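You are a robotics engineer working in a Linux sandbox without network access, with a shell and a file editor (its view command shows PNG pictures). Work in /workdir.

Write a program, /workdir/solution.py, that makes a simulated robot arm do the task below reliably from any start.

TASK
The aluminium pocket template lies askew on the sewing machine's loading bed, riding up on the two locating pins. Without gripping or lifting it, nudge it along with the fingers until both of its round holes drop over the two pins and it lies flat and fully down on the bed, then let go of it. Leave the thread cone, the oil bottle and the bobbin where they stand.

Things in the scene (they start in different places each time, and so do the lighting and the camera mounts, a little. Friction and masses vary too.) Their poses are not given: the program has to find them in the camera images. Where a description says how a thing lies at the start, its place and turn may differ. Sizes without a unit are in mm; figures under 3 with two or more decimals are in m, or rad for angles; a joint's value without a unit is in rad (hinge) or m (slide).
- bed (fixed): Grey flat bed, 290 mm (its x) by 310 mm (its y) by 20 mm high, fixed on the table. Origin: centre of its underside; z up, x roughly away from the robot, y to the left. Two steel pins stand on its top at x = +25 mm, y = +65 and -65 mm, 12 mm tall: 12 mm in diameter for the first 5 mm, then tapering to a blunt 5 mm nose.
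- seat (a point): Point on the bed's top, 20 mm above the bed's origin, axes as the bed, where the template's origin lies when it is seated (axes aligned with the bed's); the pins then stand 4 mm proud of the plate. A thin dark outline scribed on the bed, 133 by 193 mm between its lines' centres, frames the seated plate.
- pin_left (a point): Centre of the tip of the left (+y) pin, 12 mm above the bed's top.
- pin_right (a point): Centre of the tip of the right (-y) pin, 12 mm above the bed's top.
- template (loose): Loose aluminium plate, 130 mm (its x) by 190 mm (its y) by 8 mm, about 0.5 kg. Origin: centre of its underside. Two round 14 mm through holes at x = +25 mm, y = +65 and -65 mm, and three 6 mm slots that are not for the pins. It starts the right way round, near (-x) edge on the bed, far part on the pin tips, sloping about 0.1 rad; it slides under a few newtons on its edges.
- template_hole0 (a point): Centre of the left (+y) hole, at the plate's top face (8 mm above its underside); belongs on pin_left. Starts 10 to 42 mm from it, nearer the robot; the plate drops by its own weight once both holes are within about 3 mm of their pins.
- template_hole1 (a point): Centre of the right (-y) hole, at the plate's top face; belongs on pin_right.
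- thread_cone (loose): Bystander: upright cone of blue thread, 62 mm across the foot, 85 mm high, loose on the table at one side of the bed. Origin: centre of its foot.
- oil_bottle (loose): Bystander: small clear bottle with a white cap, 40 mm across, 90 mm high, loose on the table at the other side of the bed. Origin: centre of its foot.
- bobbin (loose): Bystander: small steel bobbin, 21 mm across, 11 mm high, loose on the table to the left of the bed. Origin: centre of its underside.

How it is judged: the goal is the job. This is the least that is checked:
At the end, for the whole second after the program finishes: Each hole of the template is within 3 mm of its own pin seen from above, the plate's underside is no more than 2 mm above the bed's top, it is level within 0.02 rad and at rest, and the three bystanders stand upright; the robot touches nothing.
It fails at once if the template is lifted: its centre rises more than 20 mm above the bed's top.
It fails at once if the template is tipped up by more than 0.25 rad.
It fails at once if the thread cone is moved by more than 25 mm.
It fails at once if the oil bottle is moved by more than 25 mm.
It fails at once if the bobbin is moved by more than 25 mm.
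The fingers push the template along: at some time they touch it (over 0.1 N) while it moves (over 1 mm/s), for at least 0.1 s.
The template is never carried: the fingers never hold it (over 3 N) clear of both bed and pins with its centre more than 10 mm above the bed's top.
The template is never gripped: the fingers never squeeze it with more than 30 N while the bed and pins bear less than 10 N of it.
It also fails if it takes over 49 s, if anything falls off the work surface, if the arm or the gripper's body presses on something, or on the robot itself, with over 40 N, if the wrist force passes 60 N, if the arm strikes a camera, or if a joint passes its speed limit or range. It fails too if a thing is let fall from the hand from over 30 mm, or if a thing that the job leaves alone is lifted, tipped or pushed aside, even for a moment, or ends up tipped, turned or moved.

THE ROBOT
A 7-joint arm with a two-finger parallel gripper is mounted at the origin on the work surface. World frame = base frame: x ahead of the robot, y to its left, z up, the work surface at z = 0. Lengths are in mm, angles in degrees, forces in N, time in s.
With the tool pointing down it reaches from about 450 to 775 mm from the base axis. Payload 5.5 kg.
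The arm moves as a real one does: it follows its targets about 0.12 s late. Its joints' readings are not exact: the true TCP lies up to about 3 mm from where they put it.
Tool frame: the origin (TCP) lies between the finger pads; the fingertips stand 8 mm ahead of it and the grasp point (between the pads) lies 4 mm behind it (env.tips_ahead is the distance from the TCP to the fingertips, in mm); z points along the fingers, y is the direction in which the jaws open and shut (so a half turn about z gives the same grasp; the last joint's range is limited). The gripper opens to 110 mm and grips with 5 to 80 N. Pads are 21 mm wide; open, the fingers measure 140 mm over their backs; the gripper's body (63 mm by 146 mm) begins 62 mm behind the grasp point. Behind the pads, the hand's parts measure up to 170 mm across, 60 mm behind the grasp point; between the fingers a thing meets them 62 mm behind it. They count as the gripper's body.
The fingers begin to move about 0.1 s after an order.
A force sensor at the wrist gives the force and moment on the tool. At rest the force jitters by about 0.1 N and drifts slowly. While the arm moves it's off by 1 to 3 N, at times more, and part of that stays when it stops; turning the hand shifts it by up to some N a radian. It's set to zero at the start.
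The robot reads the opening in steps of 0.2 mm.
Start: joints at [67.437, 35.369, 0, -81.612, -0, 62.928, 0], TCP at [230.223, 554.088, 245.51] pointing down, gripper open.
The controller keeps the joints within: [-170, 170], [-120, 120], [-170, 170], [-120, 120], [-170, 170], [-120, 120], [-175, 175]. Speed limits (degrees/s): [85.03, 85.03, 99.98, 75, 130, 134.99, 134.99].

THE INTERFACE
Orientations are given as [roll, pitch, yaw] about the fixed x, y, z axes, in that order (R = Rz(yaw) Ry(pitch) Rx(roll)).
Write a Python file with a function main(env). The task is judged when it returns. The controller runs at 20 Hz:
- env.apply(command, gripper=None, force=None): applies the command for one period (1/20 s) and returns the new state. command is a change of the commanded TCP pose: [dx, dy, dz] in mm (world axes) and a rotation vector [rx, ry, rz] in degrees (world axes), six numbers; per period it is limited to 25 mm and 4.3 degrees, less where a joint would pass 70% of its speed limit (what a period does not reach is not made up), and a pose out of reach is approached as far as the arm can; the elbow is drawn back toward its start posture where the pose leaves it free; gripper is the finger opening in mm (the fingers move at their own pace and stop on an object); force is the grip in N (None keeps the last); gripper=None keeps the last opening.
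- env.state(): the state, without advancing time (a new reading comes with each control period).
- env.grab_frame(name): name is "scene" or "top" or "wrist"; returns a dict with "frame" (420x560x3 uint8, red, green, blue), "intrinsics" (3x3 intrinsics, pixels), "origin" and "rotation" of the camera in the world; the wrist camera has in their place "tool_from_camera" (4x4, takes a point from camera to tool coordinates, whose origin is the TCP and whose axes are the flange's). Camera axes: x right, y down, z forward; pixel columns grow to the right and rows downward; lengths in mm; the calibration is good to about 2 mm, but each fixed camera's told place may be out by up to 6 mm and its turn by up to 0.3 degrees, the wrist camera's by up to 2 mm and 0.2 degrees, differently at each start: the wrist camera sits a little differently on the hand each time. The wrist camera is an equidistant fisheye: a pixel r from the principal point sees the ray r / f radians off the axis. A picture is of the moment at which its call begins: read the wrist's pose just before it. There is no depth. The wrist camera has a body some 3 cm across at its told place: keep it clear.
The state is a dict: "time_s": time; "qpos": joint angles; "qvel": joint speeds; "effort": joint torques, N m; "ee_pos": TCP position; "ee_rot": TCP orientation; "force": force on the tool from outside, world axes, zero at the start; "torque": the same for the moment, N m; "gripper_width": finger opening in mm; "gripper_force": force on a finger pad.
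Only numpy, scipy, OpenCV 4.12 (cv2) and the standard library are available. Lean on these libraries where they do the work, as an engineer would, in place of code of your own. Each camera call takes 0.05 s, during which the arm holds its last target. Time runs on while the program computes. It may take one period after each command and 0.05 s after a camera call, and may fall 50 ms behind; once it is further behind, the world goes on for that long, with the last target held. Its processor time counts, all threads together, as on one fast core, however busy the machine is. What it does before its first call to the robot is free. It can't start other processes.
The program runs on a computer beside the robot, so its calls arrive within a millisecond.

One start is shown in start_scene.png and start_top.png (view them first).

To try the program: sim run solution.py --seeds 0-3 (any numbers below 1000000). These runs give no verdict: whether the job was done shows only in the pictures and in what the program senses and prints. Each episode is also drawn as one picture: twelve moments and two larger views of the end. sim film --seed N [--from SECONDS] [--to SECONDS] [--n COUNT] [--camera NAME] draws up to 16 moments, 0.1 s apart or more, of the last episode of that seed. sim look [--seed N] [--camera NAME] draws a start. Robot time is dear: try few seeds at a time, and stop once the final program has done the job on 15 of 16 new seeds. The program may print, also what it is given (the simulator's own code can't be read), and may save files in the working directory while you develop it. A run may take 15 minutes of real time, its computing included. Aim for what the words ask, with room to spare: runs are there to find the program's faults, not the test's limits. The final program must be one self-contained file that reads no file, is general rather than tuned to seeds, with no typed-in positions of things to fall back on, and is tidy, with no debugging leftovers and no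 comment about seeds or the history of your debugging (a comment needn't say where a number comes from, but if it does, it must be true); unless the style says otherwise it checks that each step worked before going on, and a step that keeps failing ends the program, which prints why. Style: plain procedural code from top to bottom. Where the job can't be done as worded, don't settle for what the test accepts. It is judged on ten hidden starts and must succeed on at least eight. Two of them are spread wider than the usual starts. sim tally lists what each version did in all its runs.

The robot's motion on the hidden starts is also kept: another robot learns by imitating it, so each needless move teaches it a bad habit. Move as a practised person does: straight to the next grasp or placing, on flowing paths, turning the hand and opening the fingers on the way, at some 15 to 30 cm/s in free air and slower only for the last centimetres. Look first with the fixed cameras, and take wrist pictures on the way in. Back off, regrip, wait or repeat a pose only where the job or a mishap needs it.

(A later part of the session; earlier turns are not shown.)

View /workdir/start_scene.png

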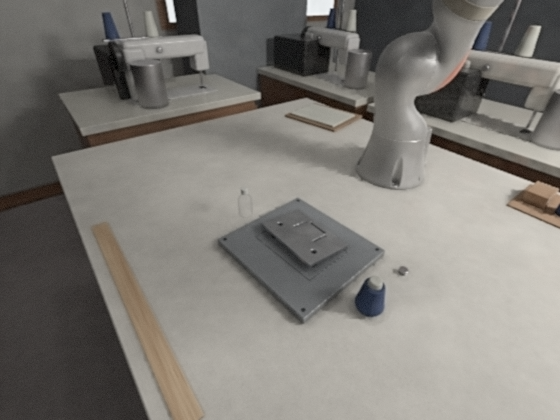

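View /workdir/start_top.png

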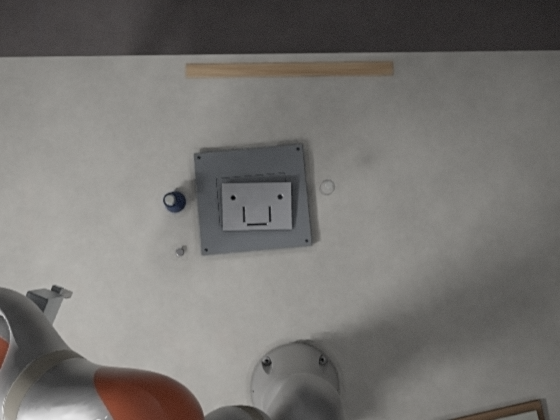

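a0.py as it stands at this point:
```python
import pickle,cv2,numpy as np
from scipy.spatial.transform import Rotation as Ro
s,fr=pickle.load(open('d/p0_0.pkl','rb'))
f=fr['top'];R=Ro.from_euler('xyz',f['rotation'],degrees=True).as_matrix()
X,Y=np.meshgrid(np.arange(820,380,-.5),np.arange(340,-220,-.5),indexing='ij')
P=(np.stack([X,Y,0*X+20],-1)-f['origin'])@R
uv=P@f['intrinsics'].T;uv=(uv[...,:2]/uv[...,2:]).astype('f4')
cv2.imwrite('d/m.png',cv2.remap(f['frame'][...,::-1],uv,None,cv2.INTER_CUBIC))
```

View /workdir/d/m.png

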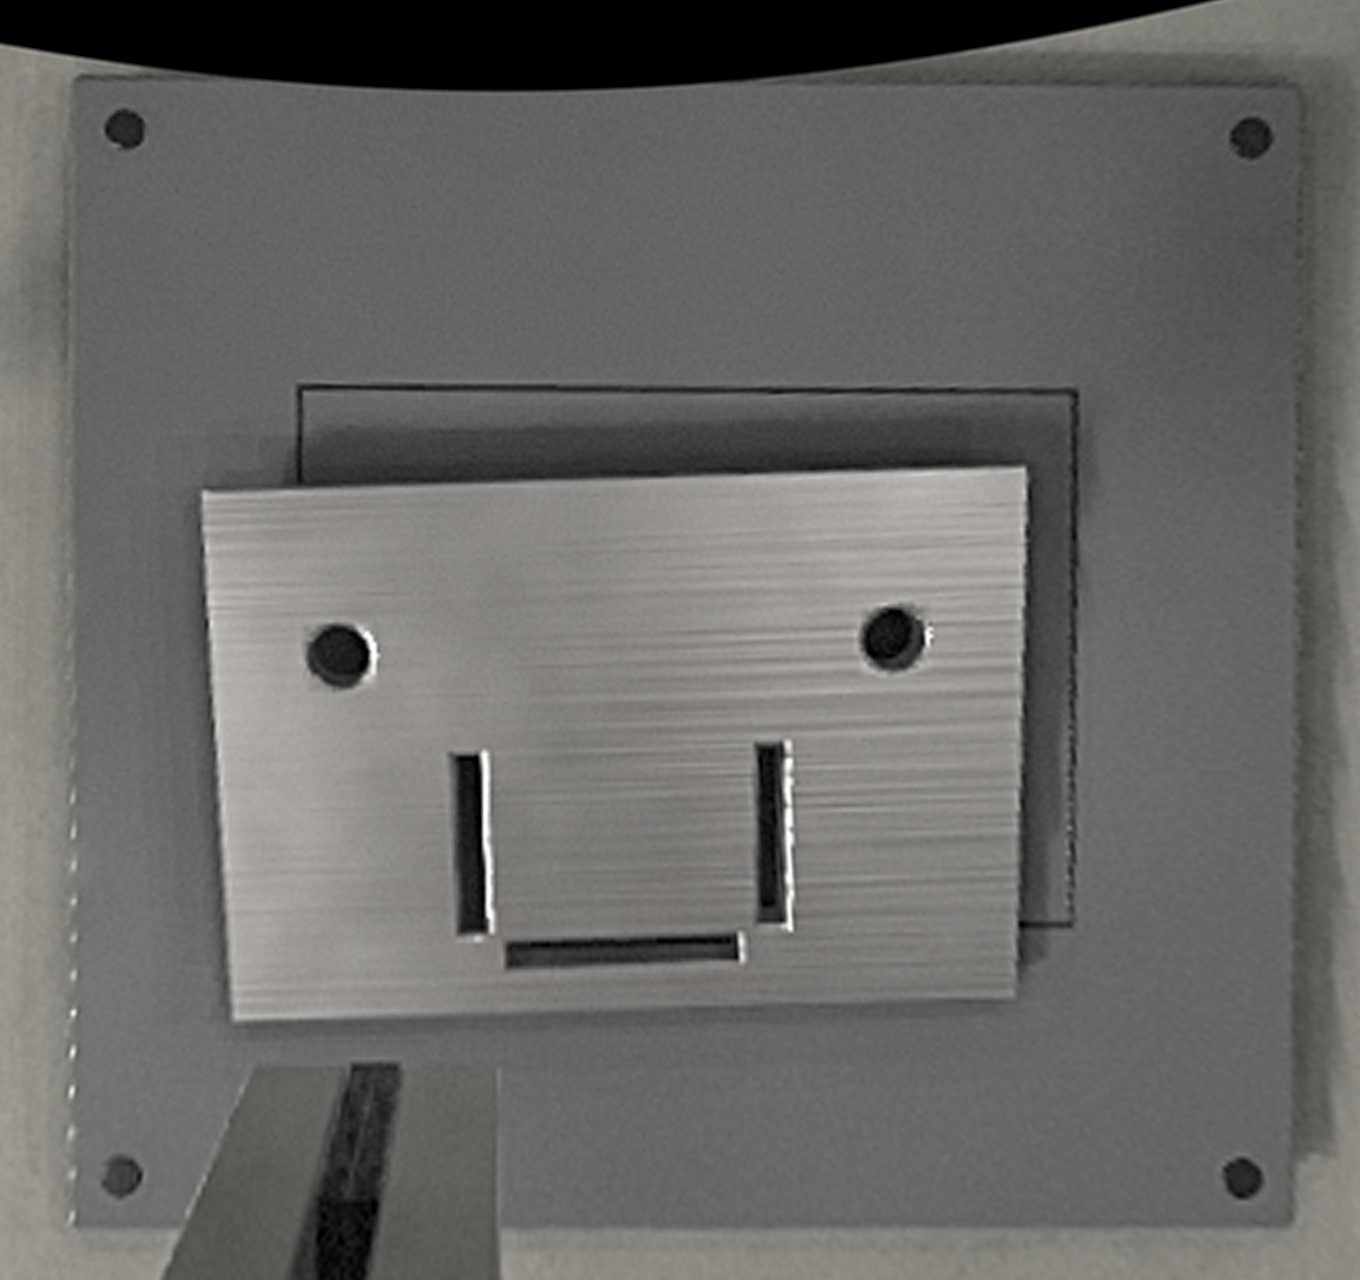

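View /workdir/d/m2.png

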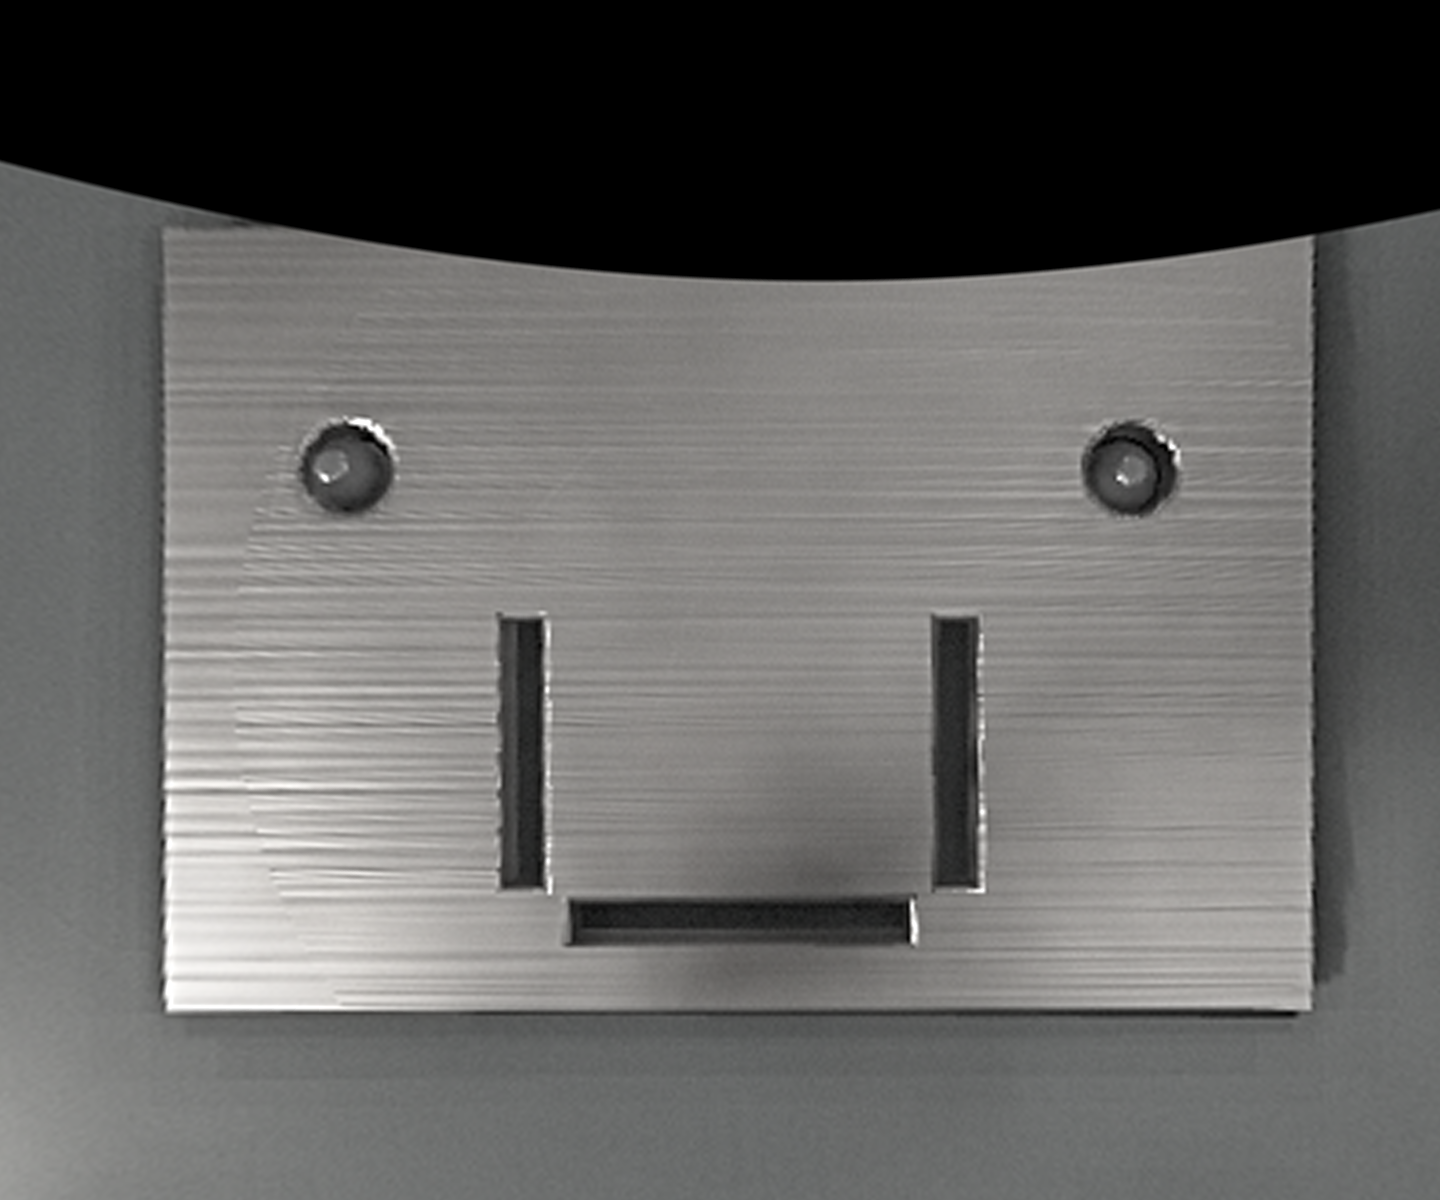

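```bash
cd /workdir; cat > vis.py <<'E'
import cv2
import numpy as np
from scipy.spatial.transform import Rotation

# Geometry, mm. The bed's frame has its origin at the seat; the plate's at the centre of its underside.
BED_TOP = 20.0
BED_FACE = (142.5, 152.5)            # half sizes of the top face as the cameras see it
OUTLINE = (66.5, 96.5)               # half sizes of the scribed outline
SCREWS = [(x, y) for x in (-130, 130) for y in (-140, 140)]
SCREW_RADIUS = 5.0
PIN_X, PIN_Y, PIN_HEIGHT = 25.0, 65.0, 12.0
PLATE = (65.0, 95.0)                 # half sizes
THICKNESS = 8.0
HOLES = [(PIN_X, PIN_Y), (PIN_X, -PIN_Y)]
HOLE_RADIUS = 7.5                    # holes and slots include part of their chamfer
SLOTS = [((-22, 36), (22.4, 3.4)), ((-22, -36), (22.4, 3.4)), ((-50, 0), (3.4, 28.4))]
FINGER_HALF_WIDTH = 10.5
FINGER_THICKNESS = 12.5


# ---------------------------------------------------------------- frames

def frame(position, rpy):
    """4x4 transform from a position and roll, pitch, yaw in radians."""
    T = np.eye(4)
    T[:3, :3] = Rotation.from_euler("xyz", rpy).as_matrix()
    T[:3, 3] = position
    return T


def transform(T, points):
    return points @ T[:3, :3].T + T[:3, 3]


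def bed_frame(bed):
    """World from bed; bed is (x, y, yaw, z, pitch, roll)."""
    return frame(bed[[0, 1, 3]], bed[[5, 4, 2]])


def plate_frame(plate):
    """Bed from plate; plate is (x, y, yaw, height of the near edge, slope, roll)."""
    x, y, yaw, lift, slope, roll = plate
    return frame([x, y, lift + PLATE[0] * np.sin(slope)], [roll, -slope, yaw])


def riding(x, y, yaw):
    """Pose of the plate with its near edge on the bed and its underside on the pin tips."""
    return np.array([x, y, yaw, 0, np.arctan2(PIN_HEIGHT, PLATE[0] + PIN_X - x), 0])


# ---------------------------------------------------------------- first look, top camera

def dark_marks(shot, centre, yaw, half, height, scale):
    """Plan view (scale mm a pixel, columns along x, rows along y) of the small dark marks at a height."""
    u, v = np.meshgrid(*(np.arange(-(h // scale), h // scale + 1) * scale for h in half))
    points = transform(frame([*centre, height], [0, 0, yaw]), np.dstack([u, v, 0 * u]))
    camera = frame(shot["origin"], np.radians(shot["rotation"]))
    pixels = transform(np.linalg.inv(camera), points) @ shot["intrinsics"].T
    grey = np.log(cv2.cvtColor(shot["frame"], cv2.COLOR_RGB2GRAY).astype(np.float32) + 10)
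    marks = cv2.morphologyEx(grey, cv2.MORPH_BLACKHAT, cv2.getStructuringElement(cv2.MORPH_ELLIPSE, (9, 9)))
    return cv2.remap(np.minimum(marks, 0.7), (pixels[..., :2] / pixels[..., 2:]).astype(np.float32), None, cv2.INTER_LINEAR)
E
echo
```

```bash
cd /workdir; for s in $(seq 7 46); do sim look --seed $s --camera top >/dev/null; done; ls pics | wc -l; sim tally
```

```text
50
version 1, p0.py: 1 runs, on seeds 0; peak wrist force 0 N, highest fall 0 mm, largest shift of a thing to be left alone 0 mm
version 2, p1.py: 1 runs, on seeds 0; peak wrist force 60 N, highest fall 1 mm, largest shift of a thing to be left alone 0 mm
version 3, p1.py: 1 runs, on seeds 0; peak wrist force 33 N, highest fall 1 mm, largest shift of a thing to be left alone 0 mm
The program as it stands hasn't run.
```

```bash
cd /workdir; python3 - <<'E'
s=open('vis.py').read()
s=s[:s.index('# ---------------------------------------------------------------- first look')]
s+='''# ---------------------------------------------------------------- first look, top camera

def draw_marks(half, discs, radius, slots=()):
    """Picture of a pattern of dark marks at 1 mm a pixel, columns along x and rows along y."""
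    x, y = np.meshgrid(np.arange(-half[0], half[0] + 1), np.arange(-half[1], half[1] + 1))
    marks = [np.hypot(x - cx, y - cy) < radius for cx, cy in discs]
    marks += [(abs(x - cx) < hx) & (abs(y - cy) < hy) for (cx, cy), (hx, hy) in slots]
    return cv2.GaussianBlur(np.any(marks, axis=0).astype(np.float32), (0, 0), 2.0)


PLATE_MARKS = draw_marks((60, 84), HOLES, HOLE_RADIUS, SLOTS)
BED_MARKS = draw_marks((144, 156), SCREWS, SCREW_RADIUS)


def match_marks(shot, darkness, pattern, height, centre, half, yaws, scale, method):
    """Best (x, y, yaw) and its score for a pattern lying at a height, within half of centre."""
    size = int(np.hypot(*pattern.shape) / 2 / scale)
    xs, ys = (c + scale * np.arange(-(h // scale) - size, h // scale + size + 1) for c, h in zip(centre, half))
    ground = np.dstack(np.meshgrid(xs, ys, [height]))
    camera = frame(shot["origin"], np.radians(shot["rotation"]))
    pixels = transform(np.linalg.inv(camera), ground) @ shot["intrinsics"].T
    plan = cv2.remap(darkness, (pixels[..., :2] / pixels[..., 2:]).astype(np.float32), None, cv2.INTER_LINEAR)
    middle = ((pattern.shape[1] - 1) / 2, (pattern.shape[0] - 1) / 2)
    best = (-np.inf, None)
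    for yaw in yaws:
        warp = cv2.getRotationMatrix2D(middle, -np.degrees(yaw), 1 / scale)
        warp[:, 2] += size - np.array(middle)
        scores = cv2.matchTemplate(plan, cv2.warpAffine(pattern, warp, (2 * size + 1,) * 2), method)
        _, score, _, (col, row) = cv2.minMaxLoc(scores)
        if score > best[0]:
            best = (score, np.array([xs[col + size], ys[row + size], yaw]))
    return best


def first_look(shot):
    """Rough poses of the bed and of the plate on it, from the plate's holes and slots and the bed's screws."""
    grey = np.log(cv2.cvtColor(shot["frame"], cv2.COLOR_RGB2GRAY).astype(np.float32) + 10)
    disc = cv2.getStructuringElement(cv2.MORPH_ELLIPSE, (9, 9))
    darkness = np.minimum(cv2.morphologyEx(grey, cv2.MORPH_BLACKHAT, disc), 0.6)
    plate_height = BED_TOP + THICKNESS + PIN_HEIGHT / 2
    _, plate = match_marks(shot, darkness, PLATE_MARKS, plate_height, (600, 0), (220, 320),
                           np.radians(np.arange(-48, 49, 4)), 4, cv2.TM_CCOEFF_NORMED)
    ps, plate = match_marks(shot, darkness, PLATE_MARKS, plate_height, plate[:2], (6, 6),
                           plate[2] + np.radians(np.arange(-3, 3.1, 0.5)), 1.5, cv2.TM_CCOEFF_NORMED)
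    _, bed = match_marks(shot, darkness, BED_MARKS, BED_TOP, plate[:2], (64, 64),
                         plate[2] + np.radians(np.arange(-18, 19, 1.5)), 4, cv2.TM_CCOEFF)
    bs, bed = match_marks(shot, darkness, BED_MARKS, BED_TOP, bed[:2], (6, 6),
                         bed[2] + np.radians(np.arange(-1, 1.1, 0.5)), 1.5, cv2.TM_CCOEFF)
    bed = np.array([*bed, BED_TOP, 0, 0])
    x, y, _ = transform(np.linalg.inv(bed_frame(bed)), np.array([*plate[:2], BED_TOP]))
    return bed, riding(x, y, plate[2] - bed[2]), ps, bs
'''
open('vis.py','w').write(s)
E
cat > a3.py <<'E'
import pickle,cv2,numpy as np,time
cv2.setNumThreads(1)
from vis import *
np.set_printoptions(precision=1,suppress=True,linewidth=200)
s,fr=pickle.load(open('d/p0_0.pkl','rb'));f=fr['top']
ims=[]
for i in [0]+list(range(1,7))+list(range(8,48)):
    g=dict(f)
    if i: g['frame']=cv2.imread(f'pics/look_{i}.png')[...,::-1].copy()
    t=time.process_time();b,p,ps,bs=first_look(g);t=time.process_time()-t
    H=transform(plate_frame(p),np.array([[25,65,0],[25,-65,0.]]))[:,:2]-HOLES
    print(i if i<7 else i-1,b[:2],'%.0f'%np.degrees(b[2]),p[:2],'%.1f'%np.degrees(p[2]),H.ravel(),'%.2f %.1f t%.2f'%(ps,bs,t))
    cam=np.linalg.inv(frame(g['origin'],np.radians(g['rotation'])))
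    P=np.vstack([transform(bed_frame(b),np.c_[SCREWS,np.zeros(4)]),transform(bed_frame(b)@plate_frame(p),np.c_[HOLES,[8,8]])])
    q=transform(cam,P)@g['intrinsics'].T;q=q[:,:2]/q[:,2:];im=g['frame'][...,::-1].copy()
    for u in q: cv2.circle(im,tuple(np.round(u*8).astype(int)),40,(0,255,0),1,cv2.LINE_AA,3)
    c=q[:4].mean(0).astype(int);ims.append(im[c[1]-90:c[1]+90,c[0]-110:c[0]+110])
ims+=[0*ims[0]]
cv2.imwrite('d/m.png',np.vstack([np.hstack(ims[i:i+8]) for i in range(0,48,8)]))
E
python3 a3.py
```

View /workdir/d/m.png

```text
0 [609.  -26.5] -17 [-20.9  18.7] 2.5 [-23.9  19.7 -18.2  19.9] 0.64 37.2 t0.13
1 [499.   85.5] 32 [ 15.3 -63.2] -16.5 [ 32.5 -72.9  -4.5 -67.6] 0.60 23.3 t0.08
2 [611.  -93.5] -15 [-21.5  12.2] -3.5 [-17.8  10.5 -25.7  10.8] 0.64 29.6 t0.09
3 [512.    1.5] 1 [-29.5  -1. ] -2.5 [-26.8  -2.1 -32.5  -2. ] 0.69 33.1 t0.09
4 [493. -16.] -16 [-22.1  -4.6] -3.0 [-18.9  -6.  -25.7  -5.8] 0.63 25.4 t0.09
5 [485.  113.5] -7 [-30.1  -5.2] -4.0 [-25.7  -7.1 -34.8  -6.8] 0.61 36.3 t0.10
6 [558.5  24. ] -5 [-19.2   6.2] -1.0 [-18.2   5.7 -20.5   5.8] 0.70 29.0 t0.09
7 [460. -40.] -12 [-25.6  17.8] 3.0 [-29.1  19.  -22.3  19.2] 0.70 38.0 t0.10
8 [502.5   5. ] 8 [-19.2  -3.9] -1.5 [-17.7  -4.5 -21.1  -4.5] 0.74 36.2 t0.09
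9 [630.5 -40. ] 10 [-21.   18.6] 3.5 [-25.1  20.  -17.2  20.3] 0.62 27.5 t0.09
10 [557.  -42.5] -14 [-23.8 -14.2] 3.0 [-27.4 -13.  -20.5 -12.8] 0.72 23.3 t0.11
11 [532. -56.] -16 [-28.   19.5] -3.5 [-24.2  17.9 -32.1  18.2] 0.63 25.1 t0.11
12 [638.5   1. ] -12 [-26.  -12.2] -3.5 [-22.2 -13.8 -30.2 -13.6] 0.60 35.0 t0.08
13 [598.5 130.5] -8 [-29.6  20.1] -4.0 [-25.2  18.2 -34.3  18.5] 0.72 26.8 t0.08
14 [582.5   5.5] 11 [-22.4   2.8] 2.0 [-24.8   3.6 -20.3   3.7] 0.60 35.9 t0.09
15 [553.5  72. ] -17 [-22.  -15.1] -1.0 [-21.1 -15.5 -23.3 -15.5] 0.77 20.5 t0.10
16 [ 533. -124.] -4 [-21.2 -17.7] 4.0 [-25.9 -16.1 -16.8 -15.8] 0.67 34.0 t0.09
17 [580.   -6.5] -6 [-29.2  -4.6] 1.0 [-30.4  -4.2 -28.2  -4.1] 0.70 33.6 t0.08
18 [465.5 132. ] -16 [-17.2   1.8] 1.0 [-18.5   2.3 -16.2   2.3] 0.65 24.4 t0.09
19 [542.5 170.5] -16 [-26.    9.4] 0.5 [-26.7   9.6 -25.5   9.6] 0.74 23.5 t0.09
20 [474.5  45. ] 0 [-24.2 -18.3] 4.5 [-29.5 -16.5 -19.3 -16.1] 0.69 29.6 t0.10
21 [450.5 -22.5] -14 [-21.7  22. ] -3.5 [-18.   20.4 -25.9  20.6] 0.71 29.0 t0.08
22 [561.5 -54.5] 6 [-26.   22.6] 3.0 [-29.5  23.8 -22.7  24. ] 0.65 38.5 t0.09
23 [666.5 -37.5] -15 [-23.   14.5] -2.5 [-20.4  13.4 -26.   13.5] 0.66 27.0 t0.09
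24 [ 513. -155.] -1 [-22.6   4.9] -4.0 [-18.3   3.  -27.4   3.3] 0.74 36.7 t0.10
25 [ 576. -120.] -4 [-29.8 -12.3] 3.0 [-33.4 -11.1 -26.6 -11. ] 0.74 21.8 t0.11
26 [672.   23.5] 6 [-21.3   3.6] -3.0 [-18.    2.2 -24.8   2.3] 0.65 26.8 t0.11
27 [557.5  -4. ] -8 [-19.4  13.6] -3.0 [-16.2  12.2 -23.   12.4] 0.63 29.6 t0.11
28 [593.  -30.5] -17 [-29.9  -6.5] 4.0 [-34.6  -4.9 -25.5  -4.6] 0.62 29.6 t0.11
29 [480.   37.5] -7 [-28.2 -19.8] -0.5 [-27.7 -20.1 -28.8 -20.1] 0.67 29.7 t0.11
30 [648.  -34.5] 4 [-20.2  17.6] -3.0 [-17.   16.2 -23.8  16.4] 0.66 35.7 t0.11
31 [595. -59.] -2 [-20.7 -19.4] -3.0 [-17.5 -20.8 -24.3 -20.6] 0.67 23.6 t0.12
32 [552.   89.5] -5 [-23.5  22. ] 2.0 [-25.9  22.9 -21.4  22.9] 0.70 37.7 t0.12
33 [535. 100.] -10 [-24.9  -5.9] 0.5 [-25.6  -5.7 -24.4  -5.7] 0.65 34.6 t0.12
34 [562.5  26.5] 3 [-23.2  13.4] 4.0 [-28.   15.  -18.9  15.3] 0.80 19.2 t0.12
35 [509.   61.5] 16 [-29.3 -20.7] 4.0 [-34.1 -19.1 -25.  -18.8] 0.71 28.6 t0.12
36 [541.   0.] -4 [-22.6   0.7] 3.5 [-26.8   2.1 -18.8   2.4] 0.74 28.2 t0.12
37 [ 527.  -102.5] 7 [-26.   -2.1] -4.0 [-21.7  -4.  -30.7  -3.7] 0.73 40.0 t0.12
38 [ 505.5 -171. ] 3 [-18.4 -17.6] 0.5 [-19.2 -17.3 -18.  -17.3] 0.70 29.9 t0.11
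39 [544.   74.5] -6 [-21.7  13.6] -2.5 [-19.   12.5 -24.7  12.6] 0.69 27.0 t0.12
40 [577.5  -6.5] -15 [-21.7  19. ] -1.0 [-20.7  18.6 -22.9  18.6] 0.77 24.3 t0.12
41 [529.  161.5] 11 [-20.   -5.8] 1.0 [-21.3  -5.4 -19.   -5.4] 0.79 30.6 t0.12
42 [690.5  53. ] 4 [-29.   19.8] 2.5 [-32.   20.9 -26.3  21. ] 0.65 27.4 t0.12
43 [686.5  -1.5] 11 [-24.8 -10.2] -2.0 [-22.6 -11.1 -27.2 -11. ] 0.68 39.0 t0.12
44 [ 549.5 -136. ] 18 [-28.1  17.3] -2.0 [-26.   16.3 -30.5  16.4] 0.70 33.3 t0.12
45 [465.   33.5] 10 [-24.1  15.2] 1.0 [-25.4  15.6 -23.1  15.6] 0.66 33.7 t0.11
46 [535. -77.] 4 [-18.8 -16.1] 2.5 [-21.8 -15.1 -16.2 -14.9] 0.73 28.6 t0.11
```

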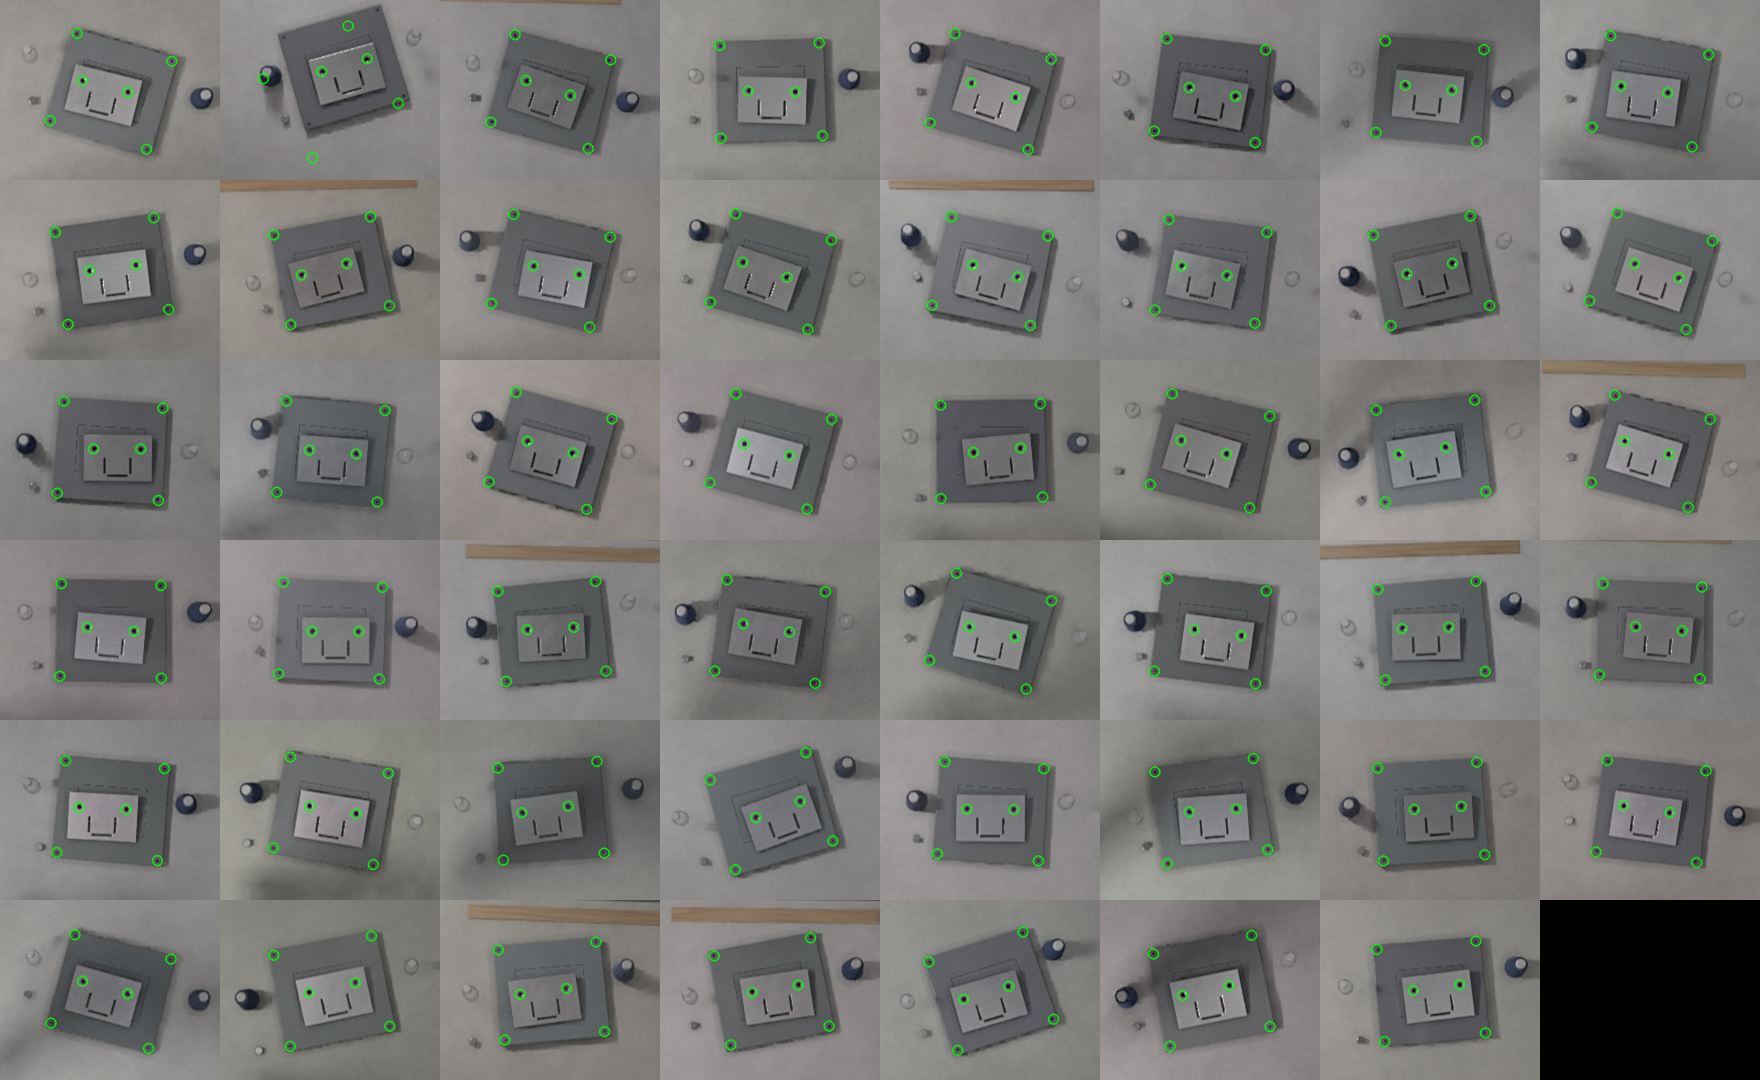

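```bash
cd /workdir; python3 - <<'E'
s=open('vis.py').read()
s=s.replace('''    _, bed = match_marks(shot, darkness, BED_MARKS, BED_TOP, plate[:2], (64, 64),
                         plate[2] + np.radians(np.arange(-18, 19, 1.5)), 4, cv2.TM_CCOEFF)
    bs, bed = match_marks(shot, darkness, BED''','''    lines = [cv2.morphologyEx(grey, cv2.MORPH_BLACKHAT, np.uint8(k))
             for k in (np.ones((1, 7)), np.ones((7, 1)), np.eye(5), np.eye(5)[::-1])]
    spots = np.minimum(np.min(lines, axis=0), 0.2)
    _, bed = match_marks(shot, spots, BED_MARKS, BED_TOP, plate[:2], (56, 56),
                         plate[2] + np.radians(np.arange(-12, 12.1, 1.5)), 4, cv2.TM_CCOEFF)
    bs, bed = match_marks(shot, spots, BED''')
s+='''

# ---------------------------------------------------------------- tracking, wrist camera

DARK_INSIDE, EITHER, DARK_LINE = 0, 1, 2


def rectangle(centre, half, z, spacing, kind):
    """Edge samples, one to a row: point (3), outward normal (3), kind of edge."""
    rows = []
    for axis in (0, 1):
        count = int(2 * half[1 - axis] / spacing)
        for along in (np.arange(count) + 0.5 - count / 2) * spacing:
            for sign in (-1, 1):
                row = np.array([*centre, z, 0, 0, 0, kind], float)
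                row[axis] += sign * half[axis]
                row[1 - axis] += along
                row[3 + axis] = sign
                rows.append(row)
    return np.array(rows)


def circle(centre, radius, z, count, kind):
    angles = np.arange(count) * 2 * np.pi / count
    return np.array([[centre[0] + radius * c, centre[1] + radius * s, z, c, s, 0, kind]
                     for c, s in zip(np.cos(angles), np.sin(angles))])


BED_EDGES = np.vstack([rectangle((0, 0), BED_FACE, 0, 10, DARK_INSIDE), rectangle((0, 0), OUTLINE, 0, 6, DARK_LINE)]
                      + [circle(screw, SCREW_RADIUS, 0.5, 10, DARK_INSIDE) for screw in SCREWS])
PLATE_EDGES = np.vstack([rectangle((0, 0), PLATE, THICKNESS, 6, EITHER)]
                        + [circle(hole, HOLE_RADIUS, THICKNESS, 20, DARK_INSIDE) for hole in HOLES]
                        + [rectangle(*slot, THICKNESS, 5, DARK_INSIDE) for slot in SLOTS])


def wrist_view(shot, state):
    tool = frame(state["ee_pos"], np.radians(state["ee_rot"]))
    grey = np.log(cv2.cvtColor(shot["frame"], cv2.COLOR_RGB2GRAY).astype(np.float32) + 20)
    return {"grey": cv2.GaussianBlur(grey, (0, 0), 0.7), "K": shot["intrinsics"], "mount": shot["tool_from_camera"],
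            "from_world": np.linalg.inv(tool @ shot["tool_from_camera"]), "opening": state["gripper_width"]}


def project(view, points):
    """Fisheye pixels of points given in the camera's frame."""
    radius = np.hypot(points[:, 0], points[:, 1]) + 1e-9
    rays = points[:, :2] * (np.arctan2(radius, points[:, 2]) / radius)[:, None]
    return rays * np.diag(view["K"])[:2] + view["K"][:2, 2]


def crossing(T, points, heights):
    """|x|, |y| in frame T at which the camera's rays to the points pass the given heights."""
    eye, ends = T[:3, 3], transform(T, points)
    share = (np.array(heights)[:, None] - eye[2]) / (ends[:, 2] - eye[2])
    return eye[0] + share * (ends[:, 0] - eye[0]), eye[1] + share * (ends[:, 1] - eye[1])


def visible(view, points, cover):
    """Which points are in the picture and clear of the hand and of cover (camera from plate, or None)."""
    pixels = project(view, points)
    seen = np.all((pixels > 8) & (pixels < np.array(view["grey"].shape[::-1]) - 8), axis=1)
    x, y = crossing(view["mount"], points, np.linspace(-66, 8, 14))
    on_finger = (abs(x) < FINGER_HALF_WIDTH + 4) & (abs(abs(y) - view["opening"] / 2 - 7.5) < 11)
    seen &= (x[0] < -35) & ~on_finger.any(axis=0)
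    if cover is not None:
        x, y = crossing(np.linalg.inv(cover), points, [0, THICKNESS])
        seen &= ~((abs(x) < PLATE[0] + 2.5) & (abs(y) < PLATE[1] + 2.5)).any(axis=0)
    return seen


def edge_strength(view, edges, T, reach):
    """Pixels and image normals of the edge samples, and how edge-like the picture is along each normal."""
    pixels = project(view, transform(T, edges[:, :3]))
    along = project(view, transform(T, edges[:, :3] + np.cross(edges[:, 3:6], [0, 0, 1]))) - pixels
    along /= np.linalg.norm(along, axis=1, keepdims=True)
    normals = np.c_[along[:, 1], -along[:, 0]]
    steps = np.arange(-reach - 2, reach + 2.1, 0.5)[:, None]
    grid = pixels[:, None] + steps * normals[:, None]
    profile = np.mean([cv2.remap(view["grey"], (grid + k * along[:, None]).astype(np.float32), None,
                                 cv2.INTER_LINEAR, borderMode=cv2.BORDER_REPLICATE) for k in (-1.5, 0, 1.5)], axis=0)
    step = profile[:, 6:-2] - profile[:, 2:-6]
    line = np.minimum(profile[:, 8:], profile[:, :-8]) - profile[:, 4:-4]
    strength = np.choose(edges[:, 6:].astype(int), [step, abs(step), line])
    return pixels, normals, np.maximum(strength, 0), steps[4:-4, 0]


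def best_shift(normals, strength, offsets):
    """The shift of the whole model in the picture that lays most samples on edges."""
    shifts = np.dstack(np.meshgrid(offsets[::2], offsets[::2])).reshape(-1, 2)
    index = np.clip(np.rint(2 * (shifts @ normals.T - offsets[0])).astype(int), 0, len(offsets) - 1)
    votes = np.minimum(strength, 0.2)[np.arange(len(normals)), index].sum(axis=1)
    return shifts[np.argmax(votes)]


POSE_UNIT = np.array([1, 1, 0.01, 1, 0.01, 0.01])
EDGE_NOISE = 1.5                     # pixels


def fit_pose(view, edges, to_camera, prior, covariance, reach, cover=None):
    """Robust fit of a model's edges to the picture: pose, covariance and the share of samples that found their edge."""
    edges = edges[visible(view, transform(to_camera(prior), edges[:, :3]), cover)]
    if len(edges) < 25:
        return prior, covariance, 0.0
    pose, information, rows = prior.copy(), np.linalg.inv(covariance), np.arange(len(edges))
    for stage, window in enumerate((4.0, 2.0, 1.2)):
        pixels, normals, strength, offsets = edge_strength(view, edges, to_camera(pose), 4 if stage else reach)
        expected = 0 * rows if stage else normals @ best_shift(normals, strength, offsets)
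        peak = np.argmax(strength / (1 + ((offsets - expected[:, None]) / (2 * window)) ** 2), axis=1)
        trust = np.clip(strength[rows, peak] / 0.06 - 0.5, 0, 1)
        J = np.stack([np.sum(normals * (project(view, transform(to_camera(pose + 0.1 * d), edges[:, :3])) - pixels), axis=1)
                      / (0.1 * d.sum()) for d in np.diag(POSE_UNIT)], axis=1)
        for _ in range(4):
            weight = trust / (1 + ((offsets[peak] - expected) / (window / 2)) ** 2) / EDGE_NOISE ** 2
            hessian = information + (J.T * weight) @ J
            change = np.linalg.solve(hessian, (J.T * weight) @ offsets[peak] + information @ (prior - pose))
            expected = J @ change
        pose += change
    global DBG; DBG=(pixels,normals,offsets[peak],expected,trust,edges)
    return pose, np.linalg.inv(hessian), np.mean(trust * (abs(offsets[peak] - expected) < 1.2))
'''
open('vis.py','w').write(s)
E
python3 a3.py | awk '{print $1,$(NF-2),$(NF-1),$NF}' | paste - - - - ; python3 a3.py | head -3
cat > a4.py <<'E'
import pickle,cv2,numpy as np,time
cv2.setNumThreads(1)
import vis
from vis import *
np.set_printoptions(precision=2,suppress=True,linewidth=220)
s,fr=pickle.load(open('d/p0_0.pkl','rb'));bed,pl,*_=first_look(fr['top'])
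log,tr=pickle.load(open('d/p1.pkl','rb'))
C=np.diag([8,8,.02,2,.004,.004])**2;U=np.array([1,1,57.3,1,57.3,57.3]);ims=[]
def draw(im):
    px,n,o,e,t,E=vis.DBG
    for p,m,a,b,c in zip(px,n,o,e,t):
        cv2.circle(im,tuple(np.round((p+m*b)*8).astype(int)),8,(0,255,0) if c>.5 and abs(a-b)<1.2 else (0,0,255),-1,cv2.LINE_AA,3)
first=True
for tag,s,w,_ in log:
    if s['time_s']<2:continue
    t=time.process_time();v=wrist_view(w,s);im=w['frame'][...,::-1].copy()
    C=C+np.diag([.2,.2,.0005,.2,.0005,.0005])**2
    bed,C,q=fit_pose(v,BED_EDGES,lambda b:v['from_world']@bed_frame(b),bed,C,18 if first else 5,v['from_world']@bed_frame(bed)@plate_frame(pl));first=False
    D=vis.DBG
    cb=v['from_world']@bed_frame(bed)
    r=[fit_pose(v,PLATE_EDGES,lambda p:cb@plate_frame(p),h,np.diag([3,3,.03,.3,.02,.01])**2,r) for h,r in((riding(*pl[:3]),14),(np.zeros(6),4))]
    t=time.process_time()-t
    pl=max(r,key=lambda x:x[2])[0];fit_pose(v,PLATE_EDGES,lambda p:cb@plate_frame(p),pl,np.diag([3,3,.03,.3,.02,.01])**2,4);draw(im);vis.DBG=D;draw(im)
    h=transform(np.linalg.inv(bed_frame(bed)),s['ee_pos'])
    print('%-11s'%tag,bed*U,'%.2f'%q,pl*U,'%.2f %.2f'%(r[0][2],r[1][2]),h,'%.0fms'%(t*1e3))
    if tag!='mv' or len(ims)<1: ims.append(im)
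cv2.imwrite('d/m.png',np.vstack([np.hstack(ims[i:i+3]) for i in range(0,12,3)]))
E
python3 a4.py
```

View /workdir/d/m.png

```text
0 0.64 17.9 t0.13	1 0.60 12.8 t0.12	2 0.64 13.1 t0.12	3 0.69 15.2 t0.12
4 0.63 11.8 t0.12	5 0.61 17.0 t0.12	6 0.70 16.0 t0.12	7 0.70 17.4 t0.12
8 0.74 15.5 t0.12	9 0.62 12.9 t0.12	10 0.72 12.8 t0.12	11 0.63 12.2 t0.12
12 0.60 17.0 t0.12	13 0.72 14.9 t0.12	14 0.60 17.4 t0.12	15 0.77 13.1 t0.12
16 0.67 15.4 t0.12	17 0.70 17.2 t0.11	18 0.65 12.3 t0.12	19 0.74 13.4 t0.11
20 0.69 14.6 t0.12	21 0.71 15.5 t0.11	22 0.65 18.5 t0.12	23 0.66 13.4 t0.11
24 0.74 16.1 t0.12	25 0.74 12.5 t0.12	26 0.65 14.4 t0.12	27 0.63 13.6 t0.09
28 0.62 13.8 t0.09	29 0.67 16.1 t0.09	30 0.66 17.9 t0.12	31 0.67 11.1 t0.08
32 0.70 18.0 t0.09	33 0.65 17.2 t0.08	34 0.80 11.0 t0.08	35 0.71 16.8 t0.10
36 0.74 16.1 t0.12	37 0.73 18.2 t0.12	38 0.70 15.6 t0.13	39 0.69 13.1 t0.12
40 0.77 13.6 t0.13	41 0.79 17.3 t0.10	42 0.65 16.3 t0.08	43 0.68 17.2 t0.08
44 0.70 15.4 t0.08	45 0.66 17.1 t0.08	46 0.73 14.4 t0.10	
0 [609.  -26.5] -17 [-20.9  18.7] 2.5 [-23.9  19.7 -18.2  19.9] 0.64 17.9 t0.12
1 [568.   49.5] 16 [-24.2  -2.9] -0.5 [-23.8  -3.1 -25.   -3.1] 0.60 12.8 t0.12
2 [611. -92.] -15 [-21.1  10.7] -3.5 [-17.4   9.1 -25.3   9.3] 0.64 13.1 t0.12
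mv          [602.24 -27.13 -17.16  20.62  -0.06   0.14] 0.86 [-18.56  18.1    2.15  -0.05   5.67   0.05] 1.00 0.33 [-185.86  180.69  177.96] 30ms
mv          [603.04 -27.29 -17.    20.43  -0.11   0.08] 0.81 [-18.57  18.39   2.04  -0.1    6.12  -0.05] 1.00 0.32 [-87.26 103.19 164.83] 15ms
mv          [603.61 -27.29 -16.96  20.59  -0.13   0.09] 0.79 [-18.77  18.63   2.05  -0.08   6.42  -0.07] 1.00 0.32 [-37.71  63.61 157.7 ] 15ms
high        [603.99 -27.31 -16.96  20.79  -0.14   0.12] 0.78 [-18.98  18.56   2.05  -0.1    6.47  -0.04] 1.00 0.31 [-35.7   61.75 157.16] 14ms
side hi     [603.72 -27.25 -16.96  20.76  -0.19   0.13] 0.90 [-20.09  18.58   1.95  -0.09   5.76   0.18] 0.98 0.27 [-10.96 146.67  66.95] 12ms
side        [603.43 -27.33 -16.95  20.76  -0.21   0.14] 0.89 [-19.91  18.31   2.05  -0.04   5.79  -0.13] 1.00 0.39 [-10.85 146.74  14.95] 10ms
side pushed [603.42 -27.44 -16.95  20.68  -0.21   0.13] 0.91 [-20.49  16.59   1.19   0.11   8.23  -0.26] 0.59 0.35 [-10.73 121.95  15.09] 10ms
near hi     [603.48 -27.65 -16.93  21.1   -0.23   0.11] 0.85 [-22.15  11.22  -0.14  -0.04   6.13   0.05] 0.99 0.26 [-107.14    9.79   52.32] 14ms
near        [603.51 -27.73 -16.93  21.14  -0.23   0.11] 0.75 [-22.41  10.94  -0.23  -0.08   6.1    0.16] 0.99 0.26 [-107.44    9.72   13.28] 14ms
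near low    [603.54 -27.78 -16.93  21.17  -0.22   0.12] 0.70 [-22.46  10.96  -0.25  -0.05   6.03   0.15] 0.98 0.27 [-107.46    9.75    8.82] 14ms
touch       [603.54 -27.82 -16.93  21.15  -0.21   0.12] 0.72 [-14.08  13.04   1.13  -0.07   7.36  -0.11] 0.64 0.25 [-87.6    9.84  12.5 ] 16ms
mv          [603.57 -27.88 -16.93  21.14  -0.21   0.14] 0.75 [-12.5   13.52   2.19   0.05   6.67   0.  ] 0.96 0.23 [-87.58   9.87  12.5 ] 19ms
mv          [603.57 -28.01 -16.93  21.15  -0.22   0.16] 0.80 [-11.96  13.3    2.21   0.02   6.7    0.01] 0.96 0.26 [-87.07   9.66  12.51] 22ms
mv          [603.6  -28.06 -16.93  21.1   -0.21   0.17] 0.81 [-10.9   12.44   2.01   0.03   6.79   0.01] 0.95 0.29 [-86.03   9.02  12.56] 19ms
mv          [603.65 -28.08 -16.93  21.14  -0.21   0.18] 0.76 [-9.46 11.2   1.77  0.    6.9  -0.  ] 0.97 0.29 [-84.63   8.07  12.51] 21ms
mv          [603.66 -28.08 -16.94  21.19  -0.21   0.18] 0.71 [-7.75  9.71  1.55  0.02  6.98  0.01] 0.98 0.26 [-82.96   6.94  12.46] 25ms
mv          [603.67 -28.05 -16.93  21.16  -0.2    0.19] 0.67 [-5.95  8.14  1.29  0.04  7.07 -0.02] 0.98 0.30 [-81.17   5.73  12.46] 21ms
mv          [603.67 -28.05 -16.93  21.16  -0.2    0.19] 0.00 [-4.18  6.58  1.01  0.    7.22  0.06] 0.97 0.29 [-79.43   4.57  12.46] 19ms
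mv          [603.67 -28.05 -16.93  21.16  -0.2    0.19] 0.00 [-2.59  5.22  0.69 -0.04  7.26  0.12] 0.98 0.28 [-77.87   3.54  12.45] 18ms
mv          [603.67 -28.05 -16.93  21.16  -0.2    0.19] 0.00 [ 1.15 -0.96 -0.29 -0.14 -0.07  0.03] 0.99 1.00 [-76.57   2.73  12.5 ] 15ms
mv          [603.67 -28.05 -16.93  21.16  -0.2    0.19] 0.00 [ 0.75 -1.15  0.31 -0.18 -0.04  0.01] 0.99 0.99 [-75.83   2.24  12.5 ] 19ms
pushed      [603.67 -28.05 -16.93  21.16  -0.2    0.19] 0.00 [ 0.78 -1.16  0.33 -0.16 -0.05  0.02] 0.99 1.00 [-75.64   2.12  12.5 ] 18ms
mv          [603.67 -28.05 -16.93  21.16  -0.2    0.19] 0.00 [ 0.77 -1.15  0.31 -0.16 -0.05  0.03] 0.99 1.00 [-75.61   2.12  12.5 ] 21ms
mv          [603.67 -28.05 -16.93  21.16  -0.2    0.19] 0.00 [ 0.77 -1.18  0.32 -0.16 -0.05  0.05] 0.99 1.00 [-75.34   2.02  12.5 ] 19ms
mv          [603.67 -28.05 -16.93  21.16  -0.2    0.19] 0.00 [ 0.74 -1.13  0.33 -0.16 -0.04  0.  ] 0.98 0.99 [-74.79   1.84  12.48] 18ms
mv          [603.67 -28.05 -16.93  21.16  -0.2    0.19] 0.00 [ 0.77 -1.16  0.32 -0.15 -0.08  0.07] 0.99 1.00 [-74.07   1.59  12.49] 17ms
mv          [603.67 -28.05 -16.93  21.16  -0.2    0.19] 0.00 [ 1.09 -1.26  0.29 -0.16 -0.03  0.06] 0.99 0.99 [-73.67   1.51  12.45] 19ms
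mv          [603.67 -28.05 -16.93  21.16  -0.2    0.19] 0.00 [ 1.24 -1.24  0.28 -0.16 -0.01  0.03] 0.99 0.99 [-73.46   1.48  12.43] 19ms
pushed2     [603.67 -28.05 -16.93  21.16  -0.2    0.19] 0.00 [ 1.29 -1.27  0.27 -0.16 -0.02  0.06] 0.99 0.99 [-73.38   1.46  12.43] 18ms
end         [604.02 -28.07 -16.94  21.54  -0.22   0.21] 0.66 [ 0.77 -0.83  0.3  -0.12 -0.33 -0.05] 0.99 1.00 [-85.66   1.21  66.64] 19ms
```

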